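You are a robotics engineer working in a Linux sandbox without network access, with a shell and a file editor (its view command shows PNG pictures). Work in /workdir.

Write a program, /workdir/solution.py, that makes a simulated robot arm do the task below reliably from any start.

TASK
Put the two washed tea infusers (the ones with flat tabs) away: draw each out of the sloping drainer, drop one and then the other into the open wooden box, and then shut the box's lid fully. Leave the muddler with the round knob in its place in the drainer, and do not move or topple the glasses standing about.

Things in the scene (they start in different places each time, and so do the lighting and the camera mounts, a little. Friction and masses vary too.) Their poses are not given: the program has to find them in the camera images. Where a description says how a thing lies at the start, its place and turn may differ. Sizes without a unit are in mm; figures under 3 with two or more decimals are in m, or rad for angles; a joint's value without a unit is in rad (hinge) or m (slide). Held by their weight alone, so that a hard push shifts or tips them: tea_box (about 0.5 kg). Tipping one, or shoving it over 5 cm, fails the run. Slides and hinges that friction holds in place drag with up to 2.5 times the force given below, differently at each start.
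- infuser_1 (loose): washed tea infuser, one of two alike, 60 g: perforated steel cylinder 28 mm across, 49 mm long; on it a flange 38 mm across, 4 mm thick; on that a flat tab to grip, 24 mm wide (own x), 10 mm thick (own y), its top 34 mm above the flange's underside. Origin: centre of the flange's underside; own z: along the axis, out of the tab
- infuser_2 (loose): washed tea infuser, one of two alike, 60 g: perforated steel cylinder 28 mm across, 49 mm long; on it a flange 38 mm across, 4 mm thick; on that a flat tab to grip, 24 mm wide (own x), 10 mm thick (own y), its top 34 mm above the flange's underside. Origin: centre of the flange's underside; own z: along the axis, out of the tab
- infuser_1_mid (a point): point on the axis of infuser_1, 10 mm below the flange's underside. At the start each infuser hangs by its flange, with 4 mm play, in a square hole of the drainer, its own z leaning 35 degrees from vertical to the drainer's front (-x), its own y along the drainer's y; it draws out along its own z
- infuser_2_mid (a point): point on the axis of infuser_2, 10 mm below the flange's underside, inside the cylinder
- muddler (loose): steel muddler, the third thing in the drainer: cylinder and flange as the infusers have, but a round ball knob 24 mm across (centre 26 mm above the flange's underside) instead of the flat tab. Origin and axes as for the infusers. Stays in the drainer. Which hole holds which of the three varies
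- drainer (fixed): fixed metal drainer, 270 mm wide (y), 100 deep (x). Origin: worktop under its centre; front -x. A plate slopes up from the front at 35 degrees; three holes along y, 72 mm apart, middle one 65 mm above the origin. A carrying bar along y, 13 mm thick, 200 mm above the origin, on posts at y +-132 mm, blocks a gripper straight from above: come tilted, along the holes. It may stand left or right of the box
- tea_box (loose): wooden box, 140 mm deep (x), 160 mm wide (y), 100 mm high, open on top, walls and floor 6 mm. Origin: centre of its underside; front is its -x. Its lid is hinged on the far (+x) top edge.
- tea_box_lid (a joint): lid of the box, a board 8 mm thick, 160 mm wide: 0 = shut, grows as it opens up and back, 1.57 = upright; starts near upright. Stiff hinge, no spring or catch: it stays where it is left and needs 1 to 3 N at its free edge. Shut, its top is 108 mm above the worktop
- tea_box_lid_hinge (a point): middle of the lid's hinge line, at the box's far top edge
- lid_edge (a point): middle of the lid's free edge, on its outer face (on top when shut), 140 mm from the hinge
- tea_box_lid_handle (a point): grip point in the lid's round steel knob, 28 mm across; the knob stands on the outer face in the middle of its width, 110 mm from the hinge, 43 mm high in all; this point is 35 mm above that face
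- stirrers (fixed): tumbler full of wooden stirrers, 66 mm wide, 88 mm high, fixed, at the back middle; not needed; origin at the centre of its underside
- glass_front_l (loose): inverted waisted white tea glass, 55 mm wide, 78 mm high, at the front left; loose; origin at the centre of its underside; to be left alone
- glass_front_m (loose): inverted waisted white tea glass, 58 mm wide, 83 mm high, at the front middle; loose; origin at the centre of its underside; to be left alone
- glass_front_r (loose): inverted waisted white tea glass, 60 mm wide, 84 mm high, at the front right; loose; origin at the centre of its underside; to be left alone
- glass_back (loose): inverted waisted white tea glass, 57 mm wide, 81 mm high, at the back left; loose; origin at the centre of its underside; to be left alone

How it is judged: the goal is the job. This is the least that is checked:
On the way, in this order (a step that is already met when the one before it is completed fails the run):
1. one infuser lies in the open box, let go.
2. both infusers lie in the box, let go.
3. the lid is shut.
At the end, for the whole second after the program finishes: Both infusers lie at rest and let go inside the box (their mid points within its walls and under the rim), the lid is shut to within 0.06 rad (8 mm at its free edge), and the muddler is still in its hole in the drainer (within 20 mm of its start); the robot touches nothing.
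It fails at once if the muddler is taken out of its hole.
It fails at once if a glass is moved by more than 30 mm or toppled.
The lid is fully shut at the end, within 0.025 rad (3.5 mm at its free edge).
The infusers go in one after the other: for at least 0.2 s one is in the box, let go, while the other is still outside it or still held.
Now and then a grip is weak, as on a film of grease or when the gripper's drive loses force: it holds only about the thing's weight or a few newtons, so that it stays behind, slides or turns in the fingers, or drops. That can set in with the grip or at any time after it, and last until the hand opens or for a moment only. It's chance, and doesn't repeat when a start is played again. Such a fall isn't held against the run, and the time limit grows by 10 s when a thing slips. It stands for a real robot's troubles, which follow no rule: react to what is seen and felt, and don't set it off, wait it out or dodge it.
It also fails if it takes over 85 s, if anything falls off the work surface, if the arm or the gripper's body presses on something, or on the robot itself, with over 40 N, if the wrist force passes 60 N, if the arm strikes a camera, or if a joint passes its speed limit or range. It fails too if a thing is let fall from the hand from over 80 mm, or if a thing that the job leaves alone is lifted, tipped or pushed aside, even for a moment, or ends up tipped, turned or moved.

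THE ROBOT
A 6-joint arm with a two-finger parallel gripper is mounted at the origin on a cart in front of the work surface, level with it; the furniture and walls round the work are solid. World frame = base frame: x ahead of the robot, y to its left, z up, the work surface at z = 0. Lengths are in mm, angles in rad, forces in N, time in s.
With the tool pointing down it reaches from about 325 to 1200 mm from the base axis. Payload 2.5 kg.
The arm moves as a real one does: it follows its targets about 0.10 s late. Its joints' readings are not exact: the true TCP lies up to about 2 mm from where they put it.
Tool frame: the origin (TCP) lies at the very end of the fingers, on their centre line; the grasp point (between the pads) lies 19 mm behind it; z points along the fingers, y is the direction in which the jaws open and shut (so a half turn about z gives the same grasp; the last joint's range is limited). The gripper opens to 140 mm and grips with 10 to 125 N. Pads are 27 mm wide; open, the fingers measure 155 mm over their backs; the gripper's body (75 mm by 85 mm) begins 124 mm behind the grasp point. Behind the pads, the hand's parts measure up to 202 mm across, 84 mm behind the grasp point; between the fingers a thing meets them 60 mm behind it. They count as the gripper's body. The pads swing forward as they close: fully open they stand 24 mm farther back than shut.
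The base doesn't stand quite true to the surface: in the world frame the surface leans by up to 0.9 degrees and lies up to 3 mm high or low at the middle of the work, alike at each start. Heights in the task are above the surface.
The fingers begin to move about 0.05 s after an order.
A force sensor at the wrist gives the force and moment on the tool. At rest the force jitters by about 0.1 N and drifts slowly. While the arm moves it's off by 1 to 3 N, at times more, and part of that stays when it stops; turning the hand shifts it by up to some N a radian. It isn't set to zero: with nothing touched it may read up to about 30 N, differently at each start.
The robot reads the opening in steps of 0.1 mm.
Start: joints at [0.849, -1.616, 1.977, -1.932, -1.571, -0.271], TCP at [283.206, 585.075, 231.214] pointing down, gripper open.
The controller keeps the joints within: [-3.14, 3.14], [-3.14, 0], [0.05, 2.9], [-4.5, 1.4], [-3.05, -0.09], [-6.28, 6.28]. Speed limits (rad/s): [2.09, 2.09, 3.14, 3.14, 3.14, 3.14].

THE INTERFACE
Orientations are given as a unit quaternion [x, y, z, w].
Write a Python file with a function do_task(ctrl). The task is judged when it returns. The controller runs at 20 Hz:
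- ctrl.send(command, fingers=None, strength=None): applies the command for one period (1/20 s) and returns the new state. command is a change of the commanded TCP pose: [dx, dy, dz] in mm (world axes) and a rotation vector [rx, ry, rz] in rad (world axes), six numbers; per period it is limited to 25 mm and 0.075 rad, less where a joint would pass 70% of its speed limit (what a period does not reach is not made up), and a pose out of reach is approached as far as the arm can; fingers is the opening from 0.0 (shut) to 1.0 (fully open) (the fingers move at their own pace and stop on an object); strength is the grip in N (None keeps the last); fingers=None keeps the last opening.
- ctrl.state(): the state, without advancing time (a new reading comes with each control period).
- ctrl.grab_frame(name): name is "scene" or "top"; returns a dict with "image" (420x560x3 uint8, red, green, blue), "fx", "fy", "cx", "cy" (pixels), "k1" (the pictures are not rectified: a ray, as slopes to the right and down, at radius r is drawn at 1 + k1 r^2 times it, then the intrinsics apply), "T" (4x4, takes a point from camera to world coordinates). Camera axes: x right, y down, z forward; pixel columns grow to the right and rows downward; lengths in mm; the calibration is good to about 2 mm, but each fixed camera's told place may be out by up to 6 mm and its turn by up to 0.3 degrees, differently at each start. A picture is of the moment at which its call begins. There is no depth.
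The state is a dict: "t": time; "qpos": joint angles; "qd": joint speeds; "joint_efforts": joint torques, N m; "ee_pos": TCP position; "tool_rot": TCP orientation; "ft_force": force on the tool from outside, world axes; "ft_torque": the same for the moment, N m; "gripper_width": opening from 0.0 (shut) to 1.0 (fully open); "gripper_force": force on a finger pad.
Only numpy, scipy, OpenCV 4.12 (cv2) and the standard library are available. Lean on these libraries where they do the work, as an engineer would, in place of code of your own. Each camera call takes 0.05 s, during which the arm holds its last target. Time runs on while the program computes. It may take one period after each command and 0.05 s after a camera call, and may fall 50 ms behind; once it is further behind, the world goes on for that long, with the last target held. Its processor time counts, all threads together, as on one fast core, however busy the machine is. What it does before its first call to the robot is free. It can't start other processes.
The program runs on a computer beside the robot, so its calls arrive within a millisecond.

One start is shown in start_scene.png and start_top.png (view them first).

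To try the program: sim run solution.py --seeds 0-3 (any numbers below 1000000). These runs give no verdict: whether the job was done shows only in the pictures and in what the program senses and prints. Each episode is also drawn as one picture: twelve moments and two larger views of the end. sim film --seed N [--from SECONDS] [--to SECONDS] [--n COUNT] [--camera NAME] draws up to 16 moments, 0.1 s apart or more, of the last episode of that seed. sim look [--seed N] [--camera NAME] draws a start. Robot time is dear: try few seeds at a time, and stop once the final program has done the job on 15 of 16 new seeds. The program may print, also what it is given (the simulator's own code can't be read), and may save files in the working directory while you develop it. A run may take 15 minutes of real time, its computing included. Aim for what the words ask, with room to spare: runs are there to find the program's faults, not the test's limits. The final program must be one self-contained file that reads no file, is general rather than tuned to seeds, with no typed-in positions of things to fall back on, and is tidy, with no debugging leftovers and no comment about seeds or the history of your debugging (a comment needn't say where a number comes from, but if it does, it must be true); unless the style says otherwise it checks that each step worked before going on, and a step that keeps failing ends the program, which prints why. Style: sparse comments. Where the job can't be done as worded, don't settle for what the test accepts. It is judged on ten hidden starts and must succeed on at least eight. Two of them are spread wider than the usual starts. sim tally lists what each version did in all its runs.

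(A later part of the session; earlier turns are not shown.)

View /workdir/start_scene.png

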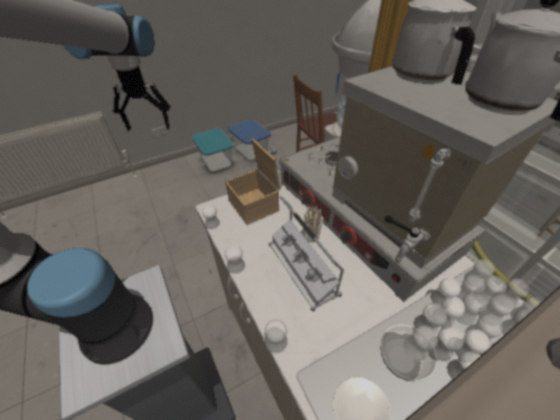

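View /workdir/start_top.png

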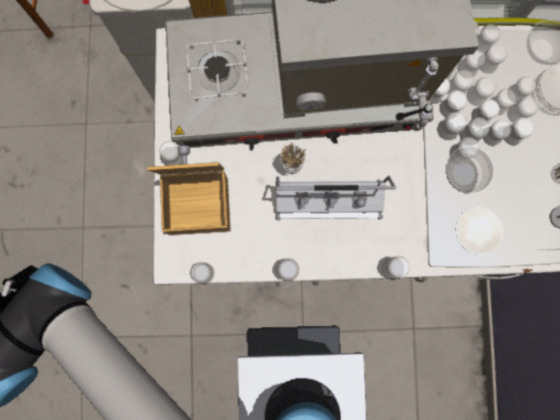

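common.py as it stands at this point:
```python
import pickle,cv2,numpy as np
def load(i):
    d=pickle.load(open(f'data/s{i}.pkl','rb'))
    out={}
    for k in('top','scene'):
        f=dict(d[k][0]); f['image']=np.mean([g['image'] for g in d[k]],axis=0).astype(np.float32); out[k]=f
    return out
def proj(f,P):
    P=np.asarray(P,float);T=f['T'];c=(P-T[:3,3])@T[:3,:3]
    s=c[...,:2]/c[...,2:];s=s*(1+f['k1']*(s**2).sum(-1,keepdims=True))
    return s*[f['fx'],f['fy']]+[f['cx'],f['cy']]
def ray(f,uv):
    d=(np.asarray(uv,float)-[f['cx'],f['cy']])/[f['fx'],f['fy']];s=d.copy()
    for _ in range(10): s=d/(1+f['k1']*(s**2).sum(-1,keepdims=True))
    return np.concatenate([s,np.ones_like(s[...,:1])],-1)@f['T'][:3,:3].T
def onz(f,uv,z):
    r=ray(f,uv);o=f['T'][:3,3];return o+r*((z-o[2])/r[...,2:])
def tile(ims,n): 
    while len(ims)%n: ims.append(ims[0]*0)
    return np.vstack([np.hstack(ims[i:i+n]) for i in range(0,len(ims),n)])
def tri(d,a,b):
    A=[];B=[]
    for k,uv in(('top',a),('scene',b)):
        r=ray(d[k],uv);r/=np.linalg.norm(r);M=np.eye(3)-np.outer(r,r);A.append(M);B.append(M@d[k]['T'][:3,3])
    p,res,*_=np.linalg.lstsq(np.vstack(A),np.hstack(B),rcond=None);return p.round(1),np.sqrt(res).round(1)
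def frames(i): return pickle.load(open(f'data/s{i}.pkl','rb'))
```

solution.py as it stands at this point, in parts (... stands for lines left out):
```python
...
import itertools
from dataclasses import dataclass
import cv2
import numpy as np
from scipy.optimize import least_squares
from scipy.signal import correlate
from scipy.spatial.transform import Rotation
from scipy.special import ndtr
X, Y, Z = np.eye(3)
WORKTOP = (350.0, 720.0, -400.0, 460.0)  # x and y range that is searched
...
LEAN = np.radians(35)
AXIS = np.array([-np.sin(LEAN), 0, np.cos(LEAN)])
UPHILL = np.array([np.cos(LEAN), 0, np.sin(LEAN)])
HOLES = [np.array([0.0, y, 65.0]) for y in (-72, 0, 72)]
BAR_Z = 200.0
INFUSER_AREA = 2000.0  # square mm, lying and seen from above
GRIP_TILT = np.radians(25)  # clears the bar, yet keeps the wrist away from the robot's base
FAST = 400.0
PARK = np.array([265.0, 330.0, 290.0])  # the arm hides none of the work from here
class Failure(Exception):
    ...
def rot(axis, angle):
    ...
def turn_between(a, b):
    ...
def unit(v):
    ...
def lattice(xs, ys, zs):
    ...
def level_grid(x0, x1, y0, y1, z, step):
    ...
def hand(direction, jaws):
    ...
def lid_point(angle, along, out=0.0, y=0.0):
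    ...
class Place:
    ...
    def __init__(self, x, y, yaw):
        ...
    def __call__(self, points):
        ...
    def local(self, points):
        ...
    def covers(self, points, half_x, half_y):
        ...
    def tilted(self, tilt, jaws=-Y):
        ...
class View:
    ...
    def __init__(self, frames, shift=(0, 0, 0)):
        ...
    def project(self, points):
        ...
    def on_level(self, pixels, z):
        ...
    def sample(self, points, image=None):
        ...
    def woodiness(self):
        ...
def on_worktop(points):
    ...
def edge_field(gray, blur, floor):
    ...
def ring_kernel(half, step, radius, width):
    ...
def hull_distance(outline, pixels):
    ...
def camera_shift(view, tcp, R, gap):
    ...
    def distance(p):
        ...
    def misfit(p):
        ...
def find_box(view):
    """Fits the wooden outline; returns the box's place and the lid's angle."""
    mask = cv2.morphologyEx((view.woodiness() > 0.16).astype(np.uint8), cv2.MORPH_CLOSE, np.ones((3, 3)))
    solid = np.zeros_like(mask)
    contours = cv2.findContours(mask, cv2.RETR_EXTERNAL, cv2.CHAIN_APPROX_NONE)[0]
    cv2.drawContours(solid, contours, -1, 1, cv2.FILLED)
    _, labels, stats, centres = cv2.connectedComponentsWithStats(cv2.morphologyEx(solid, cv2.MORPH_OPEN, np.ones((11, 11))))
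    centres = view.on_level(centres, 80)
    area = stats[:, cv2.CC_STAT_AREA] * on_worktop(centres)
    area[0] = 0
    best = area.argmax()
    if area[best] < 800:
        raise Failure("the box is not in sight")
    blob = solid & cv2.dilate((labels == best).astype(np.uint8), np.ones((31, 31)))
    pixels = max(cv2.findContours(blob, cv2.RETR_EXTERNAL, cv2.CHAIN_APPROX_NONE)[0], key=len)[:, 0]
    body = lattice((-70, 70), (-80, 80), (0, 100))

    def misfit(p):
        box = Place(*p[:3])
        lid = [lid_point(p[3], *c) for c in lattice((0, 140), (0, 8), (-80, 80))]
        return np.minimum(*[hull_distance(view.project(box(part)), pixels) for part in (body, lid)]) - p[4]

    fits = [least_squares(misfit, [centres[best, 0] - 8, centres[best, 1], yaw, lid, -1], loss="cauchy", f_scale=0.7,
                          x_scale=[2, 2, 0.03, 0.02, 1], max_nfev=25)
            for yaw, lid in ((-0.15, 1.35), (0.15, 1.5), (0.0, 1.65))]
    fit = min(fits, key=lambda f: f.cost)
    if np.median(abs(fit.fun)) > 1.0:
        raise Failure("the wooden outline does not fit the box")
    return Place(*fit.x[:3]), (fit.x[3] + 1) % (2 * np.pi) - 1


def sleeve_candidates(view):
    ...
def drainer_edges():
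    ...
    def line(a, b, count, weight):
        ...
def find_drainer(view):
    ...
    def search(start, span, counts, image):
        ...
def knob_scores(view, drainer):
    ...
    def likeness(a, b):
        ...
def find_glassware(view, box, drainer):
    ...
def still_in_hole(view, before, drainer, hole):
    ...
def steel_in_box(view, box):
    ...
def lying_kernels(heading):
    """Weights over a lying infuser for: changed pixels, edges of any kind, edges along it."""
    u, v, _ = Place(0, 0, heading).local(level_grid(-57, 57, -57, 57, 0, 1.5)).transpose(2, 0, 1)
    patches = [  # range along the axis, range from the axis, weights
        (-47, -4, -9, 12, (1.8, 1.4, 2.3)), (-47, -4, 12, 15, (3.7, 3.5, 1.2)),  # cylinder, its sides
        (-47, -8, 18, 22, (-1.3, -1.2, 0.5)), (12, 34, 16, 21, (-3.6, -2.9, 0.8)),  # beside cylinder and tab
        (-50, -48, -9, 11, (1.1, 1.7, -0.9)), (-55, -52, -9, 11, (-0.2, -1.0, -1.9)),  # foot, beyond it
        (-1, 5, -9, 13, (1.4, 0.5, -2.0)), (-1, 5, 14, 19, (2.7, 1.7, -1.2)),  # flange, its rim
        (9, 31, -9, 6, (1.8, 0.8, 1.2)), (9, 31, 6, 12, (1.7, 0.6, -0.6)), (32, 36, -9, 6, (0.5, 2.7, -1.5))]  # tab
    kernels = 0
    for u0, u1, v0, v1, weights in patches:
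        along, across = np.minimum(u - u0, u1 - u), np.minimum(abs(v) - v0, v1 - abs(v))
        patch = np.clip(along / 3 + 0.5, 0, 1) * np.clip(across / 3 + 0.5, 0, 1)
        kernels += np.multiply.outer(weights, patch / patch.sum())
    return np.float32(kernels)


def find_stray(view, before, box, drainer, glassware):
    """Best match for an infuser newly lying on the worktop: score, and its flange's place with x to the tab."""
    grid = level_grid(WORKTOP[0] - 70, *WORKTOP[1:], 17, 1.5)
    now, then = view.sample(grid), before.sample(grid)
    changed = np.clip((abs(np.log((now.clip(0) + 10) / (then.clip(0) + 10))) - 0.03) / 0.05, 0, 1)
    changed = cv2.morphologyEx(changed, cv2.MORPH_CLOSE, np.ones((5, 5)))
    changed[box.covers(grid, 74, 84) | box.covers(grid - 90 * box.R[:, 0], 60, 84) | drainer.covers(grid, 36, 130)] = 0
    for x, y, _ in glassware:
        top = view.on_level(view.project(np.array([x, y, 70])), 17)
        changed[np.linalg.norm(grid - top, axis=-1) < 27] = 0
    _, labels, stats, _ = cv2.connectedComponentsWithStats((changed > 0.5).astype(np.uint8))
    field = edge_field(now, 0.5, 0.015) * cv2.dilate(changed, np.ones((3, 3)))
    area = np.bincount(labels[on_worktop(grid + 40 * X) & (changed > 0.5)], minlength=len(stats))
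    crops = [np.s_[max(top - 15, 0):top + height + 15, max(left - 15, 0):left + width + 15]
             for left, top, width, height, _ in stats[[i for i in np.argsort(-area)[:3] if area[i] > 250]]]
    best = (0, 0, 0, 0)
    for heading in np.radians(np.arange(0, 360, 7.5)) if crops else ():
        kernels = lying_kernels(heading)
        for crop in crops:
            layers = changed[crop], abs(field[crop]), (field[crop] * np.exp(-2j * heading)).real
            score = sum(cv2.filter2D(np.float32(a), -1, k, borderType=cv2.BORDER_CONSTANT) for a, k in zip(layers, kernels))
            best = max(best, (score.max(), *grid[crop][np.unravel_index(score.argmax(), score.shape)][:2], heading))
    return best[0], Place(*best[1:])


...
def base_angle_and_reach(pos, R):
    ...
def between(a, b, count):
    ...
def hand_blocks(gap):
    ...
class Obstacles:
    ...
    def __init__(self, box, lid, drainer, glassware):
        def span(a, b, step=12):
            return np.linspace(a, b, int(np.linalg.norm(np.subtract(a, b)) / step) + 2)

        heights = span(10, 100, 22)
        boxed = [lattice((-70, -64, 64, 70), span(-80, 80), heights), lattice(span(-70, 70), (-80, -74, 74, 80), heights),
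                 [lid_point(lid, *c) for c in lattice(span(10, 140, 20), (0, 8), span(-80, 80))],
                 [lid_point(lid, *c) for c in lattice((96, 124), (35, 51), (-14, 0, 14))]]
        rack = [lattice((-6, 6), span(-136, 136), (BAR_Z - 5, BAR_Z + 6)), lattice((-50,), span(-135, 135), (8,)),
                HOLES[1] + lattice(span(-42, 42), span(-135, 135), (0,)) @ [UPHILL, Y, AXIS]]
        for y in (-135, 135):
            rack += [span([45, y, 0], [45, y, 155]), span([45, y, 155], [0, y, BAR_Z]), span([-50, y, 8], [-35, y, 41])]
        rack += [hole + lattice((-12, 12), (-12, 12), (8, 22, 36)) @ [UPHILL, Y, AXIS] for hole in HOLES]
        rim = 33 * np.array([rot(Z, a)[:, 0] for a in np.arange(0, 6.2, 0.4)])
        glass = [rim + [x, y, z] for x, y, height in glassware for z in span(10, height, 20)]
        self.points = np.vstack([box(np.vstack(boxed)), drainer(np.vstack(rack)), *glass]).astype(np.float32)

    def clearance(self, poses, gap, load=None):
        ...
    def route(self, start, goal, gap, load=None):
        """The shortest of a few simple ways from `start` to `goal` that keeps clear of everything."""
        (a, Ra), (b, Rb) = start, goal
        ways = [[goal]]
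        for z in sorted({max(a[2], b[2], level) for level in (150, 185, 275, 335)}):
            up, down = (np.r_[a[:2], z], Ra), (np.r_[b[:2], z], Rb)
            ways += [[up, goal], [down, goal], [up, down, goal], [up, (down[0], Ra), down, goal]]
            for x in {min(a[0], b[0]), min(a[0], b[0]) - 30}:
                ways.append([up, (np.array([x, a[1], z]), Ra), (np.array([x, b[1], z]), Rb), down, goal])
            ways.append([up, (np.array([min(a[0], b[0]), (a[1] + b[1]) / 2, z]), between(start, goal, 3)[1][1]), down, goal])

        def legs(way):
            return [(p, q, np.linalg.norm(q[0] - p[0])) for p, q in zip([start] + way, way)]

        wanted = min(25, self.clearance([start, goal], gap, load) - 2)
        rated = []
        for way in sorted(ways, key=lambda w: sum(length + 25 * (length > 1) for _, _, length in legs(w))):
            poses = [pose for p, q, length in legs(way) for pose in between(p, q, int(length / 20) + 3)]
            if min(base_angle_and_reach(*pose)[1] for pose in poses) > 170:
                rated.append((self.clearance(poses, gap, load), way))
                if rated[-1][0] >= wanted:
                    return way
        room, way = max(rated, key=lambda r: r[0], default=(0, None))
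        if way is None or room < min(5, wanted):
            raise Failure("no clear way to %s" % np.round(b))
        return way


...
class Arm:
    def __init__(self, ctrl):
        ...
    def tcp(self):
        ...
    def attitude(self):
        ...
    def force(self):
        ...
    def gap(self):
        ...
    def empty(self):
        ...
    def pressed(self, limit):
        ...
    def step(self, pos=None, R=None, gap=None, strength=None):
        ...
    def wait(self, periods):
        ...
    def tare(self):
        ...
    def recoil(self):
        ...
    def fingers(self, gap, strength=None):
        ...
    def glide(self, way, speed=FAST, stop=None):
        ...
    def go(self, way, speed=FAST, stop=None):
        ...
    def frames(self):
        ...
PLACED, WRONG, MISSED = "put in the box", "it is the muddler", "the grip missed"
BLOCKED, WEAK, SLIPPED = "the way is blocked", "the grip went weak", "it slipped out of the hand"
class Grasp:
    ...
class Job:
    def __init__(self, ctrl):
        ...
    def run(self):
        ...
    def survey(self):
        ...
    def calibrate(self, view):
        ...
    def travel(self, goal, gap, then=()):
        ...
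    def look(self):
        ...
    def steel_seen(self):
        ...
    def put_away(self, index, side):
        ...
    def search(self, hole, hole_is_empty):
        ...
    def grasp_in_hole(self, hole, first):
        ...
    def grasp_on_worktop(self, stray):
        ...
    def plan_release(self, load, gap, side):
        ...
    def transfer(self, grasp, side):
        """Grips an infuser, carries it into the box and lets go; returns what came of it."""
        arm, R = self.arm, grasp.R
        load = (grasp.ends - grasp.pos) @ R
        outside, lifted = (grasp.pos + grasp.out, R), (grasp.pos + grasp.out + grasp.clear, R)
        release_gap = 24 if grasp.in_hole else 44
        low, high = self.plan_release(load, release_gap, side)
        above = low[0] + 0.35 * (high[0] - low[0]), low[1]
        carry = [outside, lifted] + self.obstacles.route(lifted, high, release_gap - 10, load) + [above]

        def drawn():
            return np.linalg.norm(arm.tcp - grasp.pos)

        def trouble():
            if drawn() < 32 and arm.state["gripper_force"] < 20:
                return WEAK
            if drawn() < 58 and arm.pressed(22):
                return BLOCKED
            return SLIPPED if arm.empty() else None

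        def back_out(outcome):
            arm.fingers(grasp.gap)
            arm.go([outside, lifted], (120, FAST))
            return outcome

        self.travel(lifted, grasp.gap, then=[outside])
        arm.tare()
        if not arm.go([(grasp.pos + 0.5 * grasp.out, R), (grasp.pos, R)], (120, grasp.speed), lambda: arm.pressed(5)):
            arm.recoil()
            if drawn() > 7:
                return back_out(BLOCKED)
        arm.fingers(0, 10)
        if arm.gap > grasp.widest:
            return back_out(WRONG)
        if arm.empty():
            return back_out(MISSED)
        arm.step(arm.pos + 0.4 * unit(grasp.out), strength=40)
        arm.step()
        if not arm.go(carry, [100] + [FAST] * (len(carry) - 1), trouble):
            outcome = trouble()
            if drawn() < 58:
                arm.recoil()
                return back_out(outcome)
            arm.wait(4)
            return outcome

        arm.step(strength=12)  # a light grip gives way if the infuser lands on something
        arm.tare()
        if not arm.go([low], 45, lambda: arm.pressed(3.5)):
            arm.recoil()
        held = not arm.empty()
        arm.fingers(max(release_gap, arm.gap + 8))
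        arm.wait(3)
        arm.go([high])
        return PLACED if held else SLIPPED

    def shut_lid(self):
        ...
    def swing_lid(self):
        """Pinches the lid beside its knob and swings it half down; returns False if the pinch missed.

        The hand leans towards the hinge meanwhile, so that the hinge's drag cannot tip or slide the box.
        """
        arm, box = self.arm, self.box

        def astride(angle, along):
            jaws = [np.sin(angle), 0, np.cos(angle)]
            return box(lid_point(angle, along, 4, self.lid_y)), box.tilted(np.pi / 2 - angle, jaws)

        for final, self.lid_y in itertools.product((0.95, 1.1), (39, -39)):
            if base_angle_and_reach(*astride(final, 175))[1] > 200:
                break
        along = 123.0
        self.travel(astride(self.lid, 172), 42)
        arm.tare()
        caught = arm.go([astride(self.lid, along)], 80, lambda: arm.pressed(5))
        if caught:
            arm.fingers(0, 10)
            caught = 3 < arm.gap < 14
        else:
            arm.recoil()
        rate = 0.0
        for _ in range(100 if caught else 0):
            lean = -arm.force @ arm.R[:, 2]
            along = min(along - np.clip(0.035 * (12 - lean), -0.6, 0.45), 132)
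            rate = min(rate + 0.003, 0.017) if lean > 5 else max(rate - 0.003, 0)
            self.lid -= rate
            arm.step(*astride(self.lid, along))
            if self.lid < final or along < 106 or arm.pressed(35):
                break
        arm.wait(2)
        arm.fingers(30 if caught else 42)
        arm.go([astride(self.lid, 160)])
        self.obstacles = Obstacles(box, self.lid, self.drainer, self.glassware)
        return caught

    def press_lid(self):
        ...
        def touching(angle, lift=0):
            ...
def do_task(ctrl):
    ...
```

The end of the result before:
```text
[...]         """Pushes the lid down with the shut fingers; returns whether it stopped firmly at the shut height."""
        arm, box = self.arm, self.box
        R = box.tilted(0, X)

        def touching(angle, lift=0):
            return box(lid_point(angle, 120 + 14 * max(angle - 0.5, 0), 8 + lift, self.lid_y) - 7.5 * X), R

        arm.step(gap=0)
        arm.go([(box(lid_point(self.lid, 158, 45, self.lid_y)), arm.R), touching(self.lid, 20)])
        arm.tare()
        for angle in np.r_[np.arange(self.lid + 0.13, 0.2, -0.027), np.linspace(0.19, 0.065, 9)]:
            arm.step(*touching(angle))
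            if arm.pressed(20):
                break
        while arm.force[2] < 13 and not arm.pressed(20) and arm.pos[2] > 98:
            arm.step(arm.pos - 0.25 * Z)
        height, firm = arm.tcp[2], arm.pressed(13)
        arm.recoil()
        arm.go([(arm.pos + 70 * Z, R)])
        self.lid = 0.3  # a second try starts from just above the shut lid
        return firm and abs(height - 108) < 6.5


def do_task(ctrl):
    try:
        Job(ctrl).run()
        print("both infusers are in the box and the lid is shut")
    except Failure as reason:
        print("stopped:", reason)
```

```bash
cd /workdir; python3 - <<'E'
s=open('solution.py').read()
def rep(a,b):
    global s
    assert s.count(a)==1,a
    s=s.replace(a,b)
rep('''    _, labels, stats, centres = cv2.connectedComponentsWithStats(cv2.morphologyEx(solid, cv2.MORPH_OPEN, np.ones((11, 11))))
''','''    core = cv2.morphologyEx(solid, cv2.MORPH_OPEN, np.ones((11, 11)))
    _, labels, stats, centres = cv2.connectedComponentsWithStats(core)
''')
rep('''score = sum(cv2.filter2D(np.float32(a), -1, k, borderType=cv2.BORDER_CONSTANT) for a, k in zip(layers, kernels))''','''score = sum(cv2.filter2D(np.float32(layer), -1, kernel, borderType=cv2.BORDER_CONSTANT)
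                        for layer, kernel in zip(layers, kernels))''')
rep('''span(-80, 80), heights), lattice(span(-70, 70)''','''span(-80, 80), heights),
                 lattice(span(-70, 70)''')
rep('''            ways.append([up, (np.array([min(a[0], b[0]), (a[1] + b[1]) / 2, z]), between(start, goal, 3)[1][1]), down, goal])''','''            middle = np.array([min(a[0], b[0]), (a[1] + b[1]) / 2, z]), between(start, goal, 3)[1][1]
            ways.append([up, middle, down, goal])''')
rep('''            arm.wait(4)
            return outcome

        arm.step(strength=12)''','''            arm.wait(4)
            return outcome
        return self.release(low, high, release_gap)

    def release(self, low, high, gap):
        arm = self.arm
        arm.step(strength=12)''')
rep("arm.fingers(max(release_gap, arm.gap + 8))","arm.fingers(max(gap, arm.gap + 8))")
rep('''        for final, self.lid_y in itertools.product((0.95, 1.1), (39, -39)):
            if''','''        for final, side in itertools.product((0.95, 1.1), (1, -1)):
            self.lid_y = 39 * side
            if''')
a=s.index("        rate = 0.0\n");b=s.index("        arm.fingers(30 if caught")
s=s[:a]+'''        if caught:
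            rate = 0.0
            for _ in range(100):
                lean = -arm.force @ arm.R[:, 2]
                along = min(along - np.clip(0.035 * (12 - lean), -0.6, 0.45), 132)
                rate = min(rate + 0.003, 0.017) if lean > 5 else max(rate - 0.003, 0)
                self.lid -= rate
                arm.step(*astride(self.lid, along))
                if self.lid < final or along < 106 or arm.pressed(35):
                    break
            arm.wait(2)
'''+s[b:]
rep("    return np.float32(kernels)\n","    return np.float32(kernels)\n")
open('solution.py','w').write(s)
E
awk 'length>120' solution.py; grep -n "DBG\|DUMP\|seed" solution.py; sed -n 330,530p solution.py; sim run solution.py --seeds 1000-1007
```

```text
        (-47, -8, 18, 22, (-1.3, -1.2, 0.5)), (12, 34, 16, 21, (-3.6, -2.9, 0.8)),  # beside cylinder and tab
        (-50, -48, -9, 11, (1.1, 1.7, -0.9)), (-55, -52, -9, 11, (-0.2, -1.0, -1.9)),  # foot, beyond it
        (-1, 5, -9, 13, (1.4, 0.5, -2.0)), (-1, 5, 14, 19, (2.7, 1.7, -1.2)),  # flange, its rim
        (9, 31, -9, 6, (1.8, 0.8, 1.2)), (9, 31, 6, 12, (1.7, 0.6, -0.6)), (32, 36, -9, 6, (0.5, 2.7, -1.5))]  # tab
    kernels = 0
    for u0, u1, v0, v1, weights in patches:
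        along, across = np.minimum(u - u0, u1 - u), np.minimum(abs(v) - v0, v1 - abs(v))
        patch = np.clip(along / 3 + 0.5, 0, 1) * np.clip(across / 3 + 0.5, 0, 1)
        kernels += np.multiply.outer(weights, patch / patch.sum())
    return np.float32(kernels)


def find_stray(view, before, box, drainer, glassware):
    """Best match for an infuser newly lying on the worktop: score, and its flange's place with x to the tab."""
    grid = level_grid(WORKTOP[0] - 70, *WORKTOP[1:], 17, 1.5)
    now, then = view.sample(grid), before.sample(grid)
    changed = np.clip((abs(np.log((now.clip(0) + 10) / (then.clip(0) + 10))) - 0.03) / 0.05, 0, 1)
    changed = cv2.morphologyEx(changed, cv2.MORPH_CLOSE, np.ones((5, 5)))
    changed[box.covers(grid, 74, 84) | box.covers(grid - 90 * box.R[:, 0], 60, 84) | drainer.covers(grid, 36, 130)] = 0
    for x, y, _ in glassware:
        top = view.on_level(view.project(np.array([x, y, 70])), 17)
        changed[np.linalg.norm(grid - top, axis=-1) < 27] = 0
    _, labels, stats, _ = cv2.connectedComponentsWithStats((changed > 0.5).astype(np.uint8))
    field = edge_field(now, 0.5, 0.015) * cv2.dilate(changed, np.ones((3, 3)))
    area = np.bincount(labels[on_worktop(grid + 40 * X) & (changed > 0.5)], minlength=len(stats))
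    crops = [np.s_[max(top - 15, 0):top + height + 15, max(left - 15, 0):left + width + 15]
             for left, top, width, height, _ in stats[[i for i in np.argsort(-area)[:3] if area[i] > 250]]]
    best = (0, 0, 0, 0)
    for heading in np.radians(np.arange(0, 360, 7.5)) if crops else ():
        kernels = lying_kernels(heading)
        for crop in crops:
            layers = changed[crop], abs(field[crop]), (field[crop] * np.exp(-2j * heading)).real
            score = sum(cv2.filter2D(np.float32(layer), -1, kernel, borderType=cv2.BORDER_CONSTANT)
                        for layer, kernel in zip(layers, kernels))
            best = max(best, (score.max(), *grid[crop][np.unravel_index(score.argmax(), score.shape)][:2], heading))
    return best[0], Place(*best[1:])


# ---------------------------------------------------------------- planning

def base_angle_and_reach(pos, R):
    """The first joint's angle for a tool pose, and the distance from shoulder to wrist."""
    wrist = pos - 360 * R[:, 2]
    radius = np.hypot(*wrist[:2])
    angle = np.arctan2(wrist[1], wrist[0]) - np.arcsin(min(174 / radius, 1))
    side = np.array([-np.sin(angle), np.cos(angle), 0])
    reach = np.linalg.norm(wrist - 120 * unit(np.cross(R[:, 2], side)) - 174 * side - 181 * Z)
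    return angle, reach if radius > 205 else 0


def between(a, b, count):
    turn = turn_between(a[1], b[1])
    return [(a[0] + s * (b[0] - a[0]), rot(turn, s) @ a[1]) for s in np.linspace(0, 1, count)]


def hand_blocks(gap):
    """Centres and half sizes, in the tool frame, of blocks that enclose fingers, hand and wrist."""
    g = gap / 2
    spans = [(13.5, g, g + 7.5, 0, 35), (13.5, g, g + 12, 35, 68), (18, 0, g + 33, 68, 105),
             (18, 0, max(g + 40, 66), 105, 175), (38, 0, 43, 143, 245), (55, 0, 55, 245, 420)]
    centres = [(0, s * (y0 + y1) / 2, -(d0 + d1) / 2) for _, y0, y1, d0, d1 in spans for s in (-1, 1)]
    halves = [(x, (y1 - y0) / 2, (d1 - d0) / 2) for x, y0, y1, d0, d1 in spans for _ in (-1, 1)]
    return np.array(centres, np.float32), np.array(halves, np.float32)


class Obstacles:
    """Points on the surfaces that the hand must stay clear of."""

    def __init__(self, box, lid, drainer, glassware):
        def span(a, b, step=12):
            return np.linspace(a, b, int(np.linalg.norm(np.subtract(a, b)) / step) + 2)

        heights = span(10, 100, 22)
        boxed = [lattice((-70, -64, 64, 70), span(-80, 80), heights),
                 lattice(span(-70, 70), (-80, -74, 74, 80), heights),
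                 [lid_point(lid, *c) for c in lattice(span(10, 140, 20), (0, 8), span(-80, 80))],
                 [lid_point(lid, *c) for c in lattice((96, 124), (35, 51), (-14, 0, 14))]]
        rack = [lattice((-6, 6), span(-136, 136), (BAR_Z - 5, BAR_Z + 6)), lattice((-50,), span(-135, 135), (8,)),
                HOLES[1] + lattice(span(-42, 42), span(-135, 135), (0,)) @ [UPHILL, Y, AXIS]]
        for y in (-135, 135):
            rack += [span([45, y, 0], [45, y, 155]), span([45, y, 155], [0, y, BAR_Z]), span([-50, y, 8], [-35, y, 41])]
        rack += [hole + lattice((-12, 12), (-12, 12), (8, 22, 36)) @ [UPHILL, Y, AXIS] for hole in HOLES]
        rim = 33 * np.array([rot(Z, a)[:, 0] for a in np.arange(0, 6.2, 0.4)])
        glass = [rim + [x, y, z] for x, y, height in glassware for z in span(10, height, 20)]
        self.points = np.vstack([box(np.vstack(boxed)), drainer(np.vstack(rack)), *glass]).astype(np.float32)

    def clearance(self, poses, gap, load=None):
        """Least distance to the hand, and to the infuser whose ends are `load` in the tool frame."""
        centres, halves = hand_blocks(gap)
        least = 40.0
        for pos, R in poses:
            p = (self.points - np.float32(pos)) @ np.float32(R)
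            p = p[(abs(p[:, 0]) < 90) & (abs(p[:, 1]) < 105) & (p[:, 2] < 110)]
            if len(p):
                least = min(least, (abs(p[:, None] - centres) - halves).max(-1).min())
                if load is not None:
                    least = min(least, np.linalg.norm(p[:, None] - np.linspace(*load, 9)[1:-1], axis=-1).min() - 19)
        return least

    def route(self, start, goal, gap, load=None):
        """The shortest of a few simple ways from `start` to `goal` that keeps clear of everything."""
        (a, Ra), (b, Rb) = start, goal
        ways = [[goal]]
        for z in sorted({max(a[2], b[2], level) for level in (150, 185, 275, 335)}):
            up, down = (np.r_[a[:2], z], Ra), (np.r_[b[:2], z], Rb)
            ways += [[up, goal], [down, goal], [up, down, goal], [up, (down[0], Ra), down, goal]]
            for x in {min(a[0], b[0]), min(a[0], b[0]) - 30}:
                ways.append([up, (np.array([x, a[1], z]), Ra), (np.array([x, b[1], z]), Rb), down, goal])
            middle = np.array([min(a[0], b[0]), (a[1] + b[1]) / 2, z]), between(start, goal, 3)[1][1]
            ways.append([up, middle, down, goal])

        def legs(way):
            return [(p, q, np.linalg.norm(q[0] - p[0])) for p, q in zip([start] + way, way)]

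        wanted = min(25, self.clearance([start, goal], gap, load) - 2)
        rated = []
        for way in sorted(ways, key=lambda w: sum(length + 25 * (length > 1) for _, _, length in legs(w))):
            poses = [pose for p, q, length in legs(way) for pose in between(p, q, int(length / 20) + 3)]
            if min(base_angle_and_reach(*pose)[1] for pose in poses) > 170:
                rated.append((self.clearance(poses, gap, load), way))
                if rated[-1][0] >= wanted:
                    return way
        room, way = max(rated, key=lambda r: r[0], default=(0, None))
        if way is None or room < min(5, wanted):
            raise Failure("no clear way to %s" % np.round(b))
        return way


# ---------------------------------------------------------------- robot

class Arm:
    def __init__(self, ctrl):
        self.ctrl, self.state = ctrl, ctrl.state()
        self.pos, self.R = self.tcp, self.attitude  # the commanded pose
        self.zero = np.array(self.state["ft_force"])

    @property
    def tcp(self):
        return np.array(self.state["ee_pos"])

    @property
    def attitude(self):
        return Rotation.from_quat(self.state["tool_rot"]).as_matrix()

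    @property
    def force(self):
        return self.state["ft_force"] - self.zero

    @property
    def gap(self):
        return 140 * self.state["gripper_width"]

    def empty(self):
        return self.gap < 3

    def pressed(self, limit):
        return np.linalg.norm(self.force) > limit

    def step(self, pos=None, R=None, gap=None, strength=None):
        pos, R = self.pos if pos is None else pos, self.R if R is None else R
        command = np.r_[pos - self.pos, turn_between(self.R, R)]
        self.state = self.ctrl.send(command, None if gap is None else gap / 140, strength)
        self.pos, self.R = np.array(pos), R

    def wait(self, periods):
        for _ in range(periods):
            self.step()

    def tare(self):
        self.step()
        first = self.state["ft_force"]
        self.step()
        self.zero = np.mean([first, self.state["ft_force"]], axis=0)

    def recoil(self):
        """Takes back what the arm has not yet followed, and a little more."""
        self.step(self.tcp - 0.7 * unit(self.pos - self.tcp + 1e-6))
        self.wait(3)

    def fingers(self, gap, strength=None):
        self.step(gap=gap, strength=strength)
        self.wait(2)
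        for _ in range(40):
            before = self.gap
            self.step()
            if abs(self.gap - before) < 0.25:
                break

    def glide(self, way, speed=FAST, stop=None):
        """Runs smoothly through the poses of `way`, at one `speed` or one per leg; False if `stop` cut it short."""
        strokes, end, last = [], 0.0, 0.0
        for a, b, pace in zip([(self.pos, self.R)] + way, way, np.broadcast_to(speed, len(way))):
            shift, turn = b[0] - a[0], turn_between(a[1], b[1])
            length = np.linalg.norm(shift)
            if length + 100 * np.linalg.norm(turn) > 0.01:
                swing = 9 * abs(np.diff([base_angle_and_reach(*p)[0] for p in between(a, b, 10)])).max()
                time = max(np.pi / 2 * max(length / pace, np.linalg.norm(turn) / 1.25, swing / 1.25),
                           np.sqrt(length / 350))
                begin = end - 0.35 * min(time, last)
                strokes.append((begin, time, shift, turn))
                end, last = begin + time, time
seed 1000: ran (39.87 s, 0.42 s of it while the program computed)
  peaks (forces smoothed over 0.04 s; joint_speed as a share of its limit): {'wrist_N': 16.62, 'joint_speed': 0.58}
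  printed:
    infuser 1: put in the box
    infuser 2: put in the box
    both infusers are in the box and the lid is shut
seed 1001: ran (41.2 s, 0.4 s of it while the program computed)
  peaks (forces smoothed over 0.04 s; joint_speed as a share of its limit): {'wrist_N': 16.13, 'joint_speed': 0.57}
  printed:
    infuser 1: put in the box
    infuser 2: put in the box
    both infusers are in the box and the lid is shut
seed 1002: ran (38.1 s, 0.45 s of it while the program computed)
  peaks (forces smoothed over 0.04 s; joint_speed as a share of its limit): {'wrist_N': 15.01, 'joint_speed': 0.57}
  printed:
    infuser 1: put in the box
    infuser 2: put in the box
    both infusers are in the box and the lid is shut
seed 1003: ran (35.8 s, 0.5 s of it while the program computed)
  peaks (forces smoothed over 0.04 s; joint_speed as a share of its limit): {'wrist_N': 15.28, 'joint_speed': 0.61}
  printed:
    infuser 1: put in the box
    infuser 2: put in the box
    both infusers are in the box and the lid is shut
seed 1004: ran (36.33 s, 0.47 s of it while the program computed)
  peaks (forces smoothed over 0.04 s; joint_speed as a share of its limit): {'wrist_N': 14.77, 'joint_speed': 0.58}
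  printed:
    infuser 1: put in the box
    infuser 2: put in the box
    both infusers are in the box and the lid is shut
seed 1005: ran (38.81 s, 1.21 s of it while the program computed)
  peaks (forces smoothed over 0.04 s; joint_speed as a share of its limit): {'wrist_N': 16.72, 'joint_speed': 0.59}
  printed:
    infuser 1: put in the box
    infuser 2: put in the box
    both infusers are in the box and the lid is shut
seed 1006: ran (48.47 s, 1.17 s of it while the program computed)
  peaks (forces smoothed over 0.04 s; joint_speed as a share of its limit): {'wrist_N': 14.79, 'joint_speed': 0.58}
  printed:
    infuser 1: the grip went weak
    infuser 1: put in the box
    infuser 2: put in the box
    both infusers are in the box and the lid is shut
seed 1007: ran (37.62 s, 0.47 s of it while the program computed)
  peaks (forces smoothed over 0.04 s; joint_speed as a share of its limit): {'wrist_N': 15.68, 'joint_speed': 0.59}
  printed:
    infuser 1: put in the box
    infuser 2: put in the box
    both infusers are in the box and the lid is shut
seed 1000 drawn, picture: /workdir/pics/film_48_1000.png
seed 1001 drawn, picture: /workdir/pics/film_48_1001.png
seed 1002 drawn, picture: /workdir/pics/film_48_1002.png
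seed 1003 drawn, picture: /workdir/pics/film_48_1003.png
seed 1004 drawn, picture: /workdir/pics/film_48_1004.png
seed 1005 drawn, picture: /workdir/pics/film_48_1005.png
seed 1006 drawn, picture: /workdir/pics/film_48_1006.png
seed 1007 drawn, picture: /workdir/pics/film_48_1007.png
8 run
```

```bash
cd /workdir; sim run solution.py --seeds 1008-1015; python3 - <<'E'
from common import *
import glob
for name,rng in(('a',range(1000,1008)),('b',range(1008,1016))):
    ims=[]
    for s in rng:
        im=cv2.imread(sorted(glob.glob(f'pics/film_*_{s}.png'))[-1])
        t=np.hstack([cv2.resize(im[795:1005,140:470],None,fx=1.4,fy=1.4),cv2.resize(im[830:1110,780:1100],(336,294))]);cv2.putText(t,str(s),(3,18),0,.6,(0,0,255),2);ims.append(t)
    cv2.imwrite(name+'.png',tile(ims,2))
E
```

View /workdir/a.png

View /workdir/b.png

```text
seed 1008: ran (43.09 s, 0.44 s of it while the program computed)
  peaks (forces smoothed over 0.04 s; joint_speed as a share of its limit): {'wrist_N': 15.33, 'joint_speed': 0.56}
  printed:
    infuser 1: the grip went weak
    infuser 1: put in the box
    infuser 2: put in the box
    both infusers are in the box and the lid is shut
seed 1009: ran (39.5 s, 0.6 s of it while the program computed)
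  peaks (forces smoothed over 0.04 s; joint_speed as a share of its limit): {'wrist_N': 16.94, 'joint_speed': 0.59}
  printed:
    infuser 1: put in the box
    infuser 2: put in the box
    both infusers are in the box and the lid is shut
seed 1010: ran (37.83 s, 0.38 s of it while the program computed)
  peaks (forces smoothed over 0.04 s; joint_speed as a share of its limit): {'wrist_N': 17.16, 'joint_speed': 0.58}
  printed:
    infuser 1: put in the box
    infuser 2: put in the box
    both infusers are in the box and the lid is shut
seed 1011: ran (40.55 s, 0.4 s of it while the program computed)
  peaks (forces smoothed over 0.04 s; joint_speed as a share of its limit): {'wrist_N': 15.48, 'joint_speed': 0.6}
  printed:
    infuser 1: put in the box
    infuser 2: put in the box
    both infusers are in the box and the lid is shut
seed 1012: ran (37.36 s, 0.41 s of it while the program computed)
  peaks (forces smoothed over 0.04 s; joint_speed as a share of its limit): {'wrist_N': 16.74, 'joint_speed': 0.58}
  printed:
    infuser 1: put in the box
    infuser 2: put in the box
    both infusers are in the box and the lid is shut
seed 1013: ran (37.48 s, 0.43 s of it while the program computed)
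  peaks (forces smoothed over 0.04 s; joint_speed as a share of its limit): {'wrist_N': 17.23, 'joint_speed': 0.59}
  printed:
    infuser 1: put in the box
    infuser 2: put in the box
    both infusers are in the box and the lid is shut
seed 1014: ran (40.65 s, 0.4 s of it while the program computed)
  peaks (forces smoothed over 0.04 s; joint_speed as a share of its limit): {'wrist_N': 17.62, 'joint_speed': 0.58}
  printed:
    infuser 1: put in the box
    infuser 2: put in the box
    both infusers are in the box and the lid is shut
seed 1015: ran (44.16 s, 0.46 s of it while the program computed)
  peaks (forces smoothed over 0.04 s; joint_speed as a share of its limit): {'wrist_N': 15.85, 'joint_speed': 0.56}
  printed:
    infuser 1: put in the box
    infuser 2: put in the box
    both infusers are in the box and the lid is shut
seed 1008 drawn, picture: /workdir/pics/film_56_1008.png
seed 1009 drawn, picture: /workdir/pics/film_56_1009.png
seed 1010 drawn, picture: /workdir/pics/film_56_1010.png
seed 1011 drawn, picture: /workdir/pics/film_56_1011.png
seed 1012 drawn, picture: /workdir/pics/film_56_1012.png
seed 1013 drawn, picture: /workdir/pics/film_56_1013.png
seed 1014 drawn, picture: /workdir/pics/film_56_1014.png
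seed 1015 drawn, picture: /workdir/pics/film_56_1015.png
8 run
```

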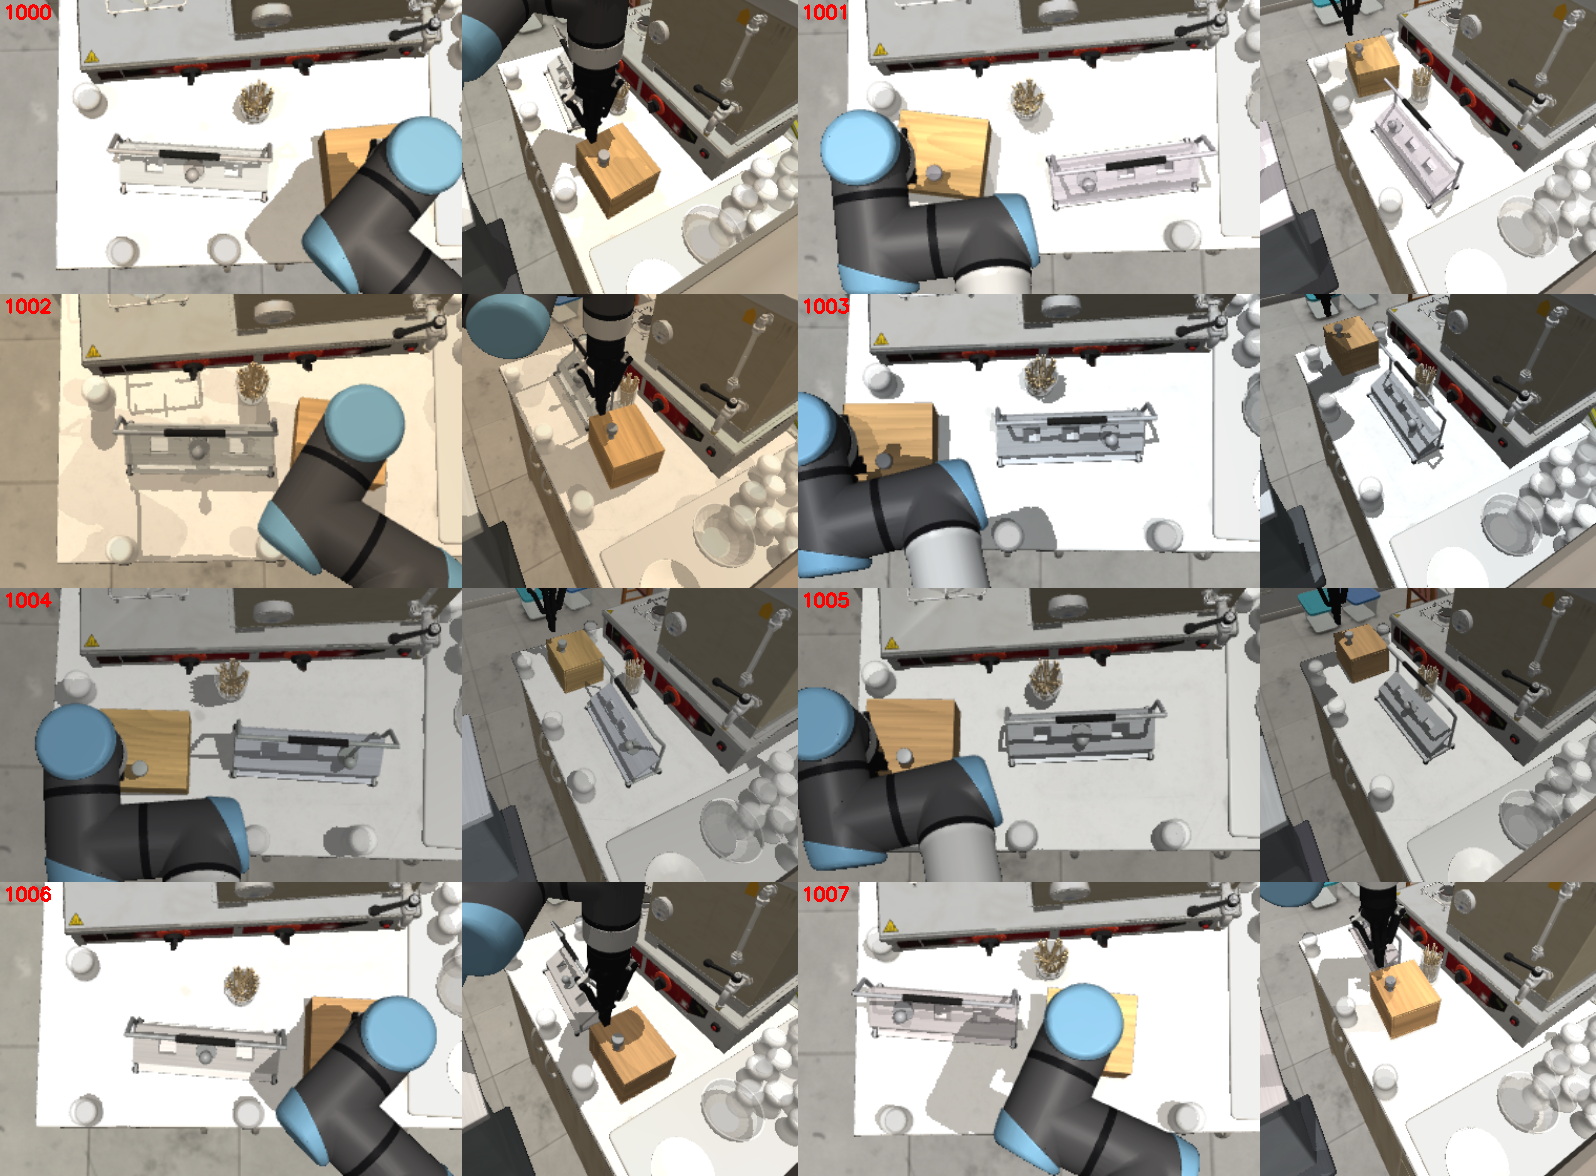

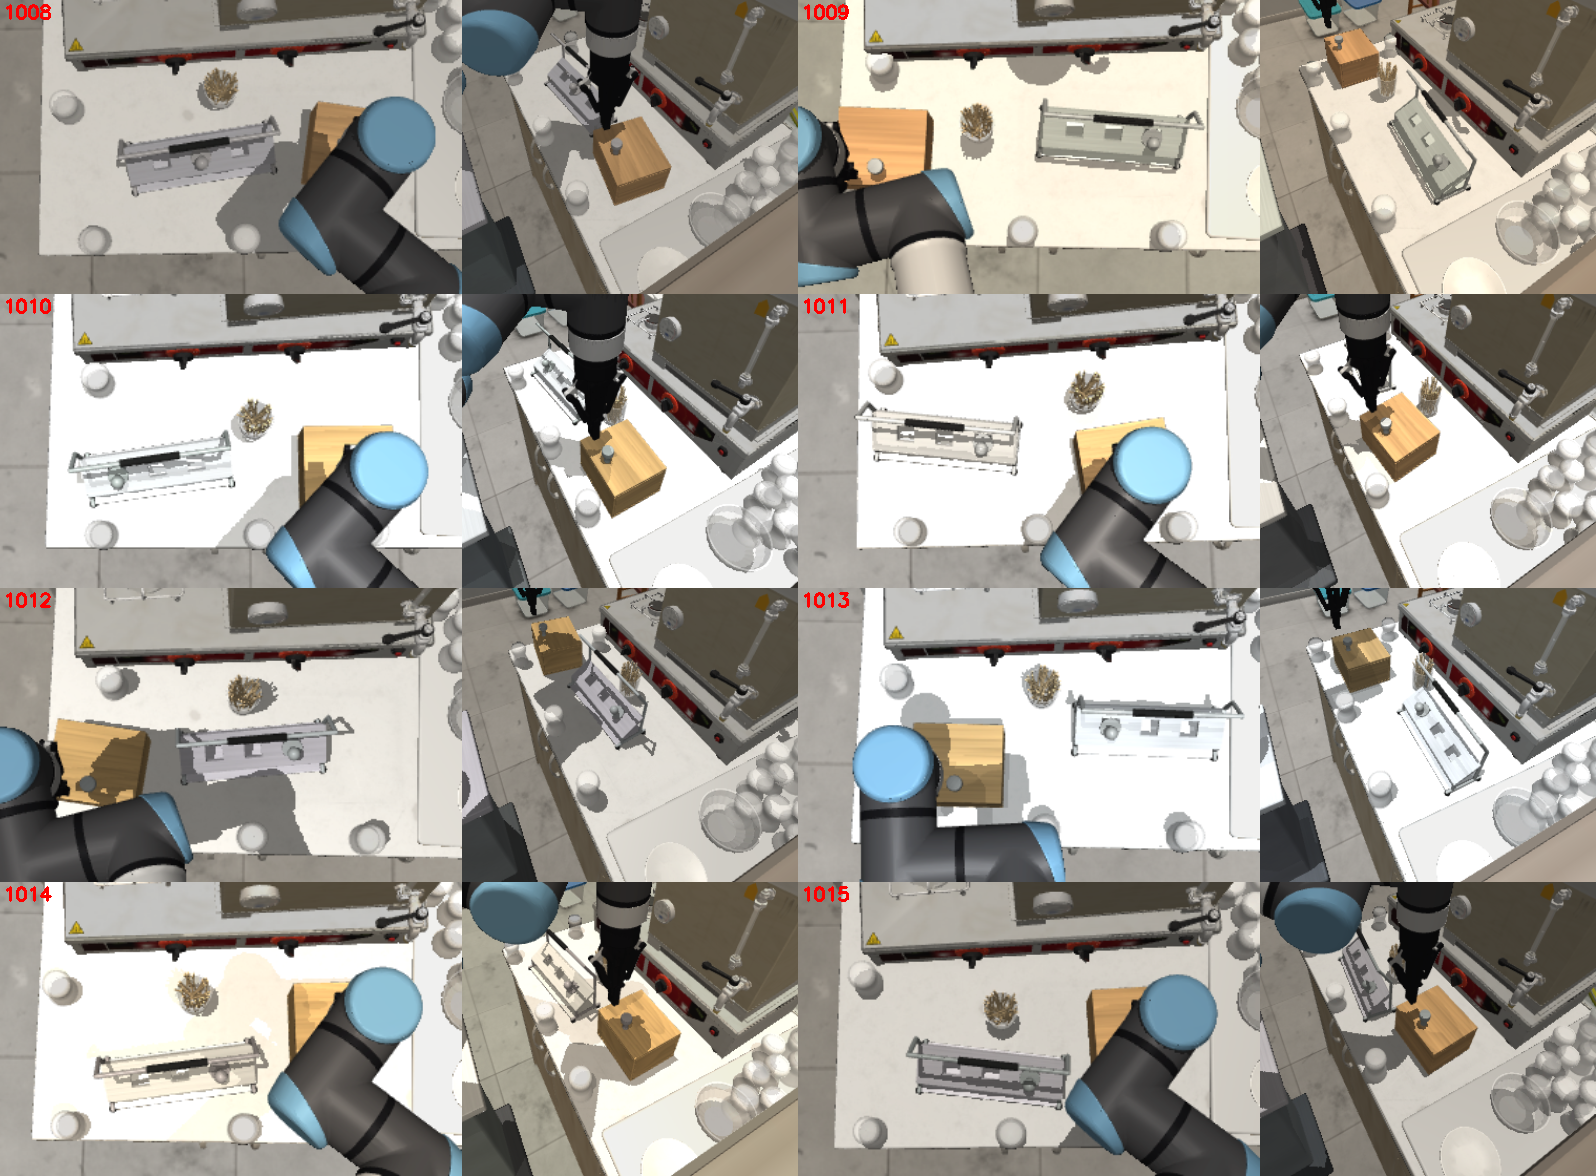

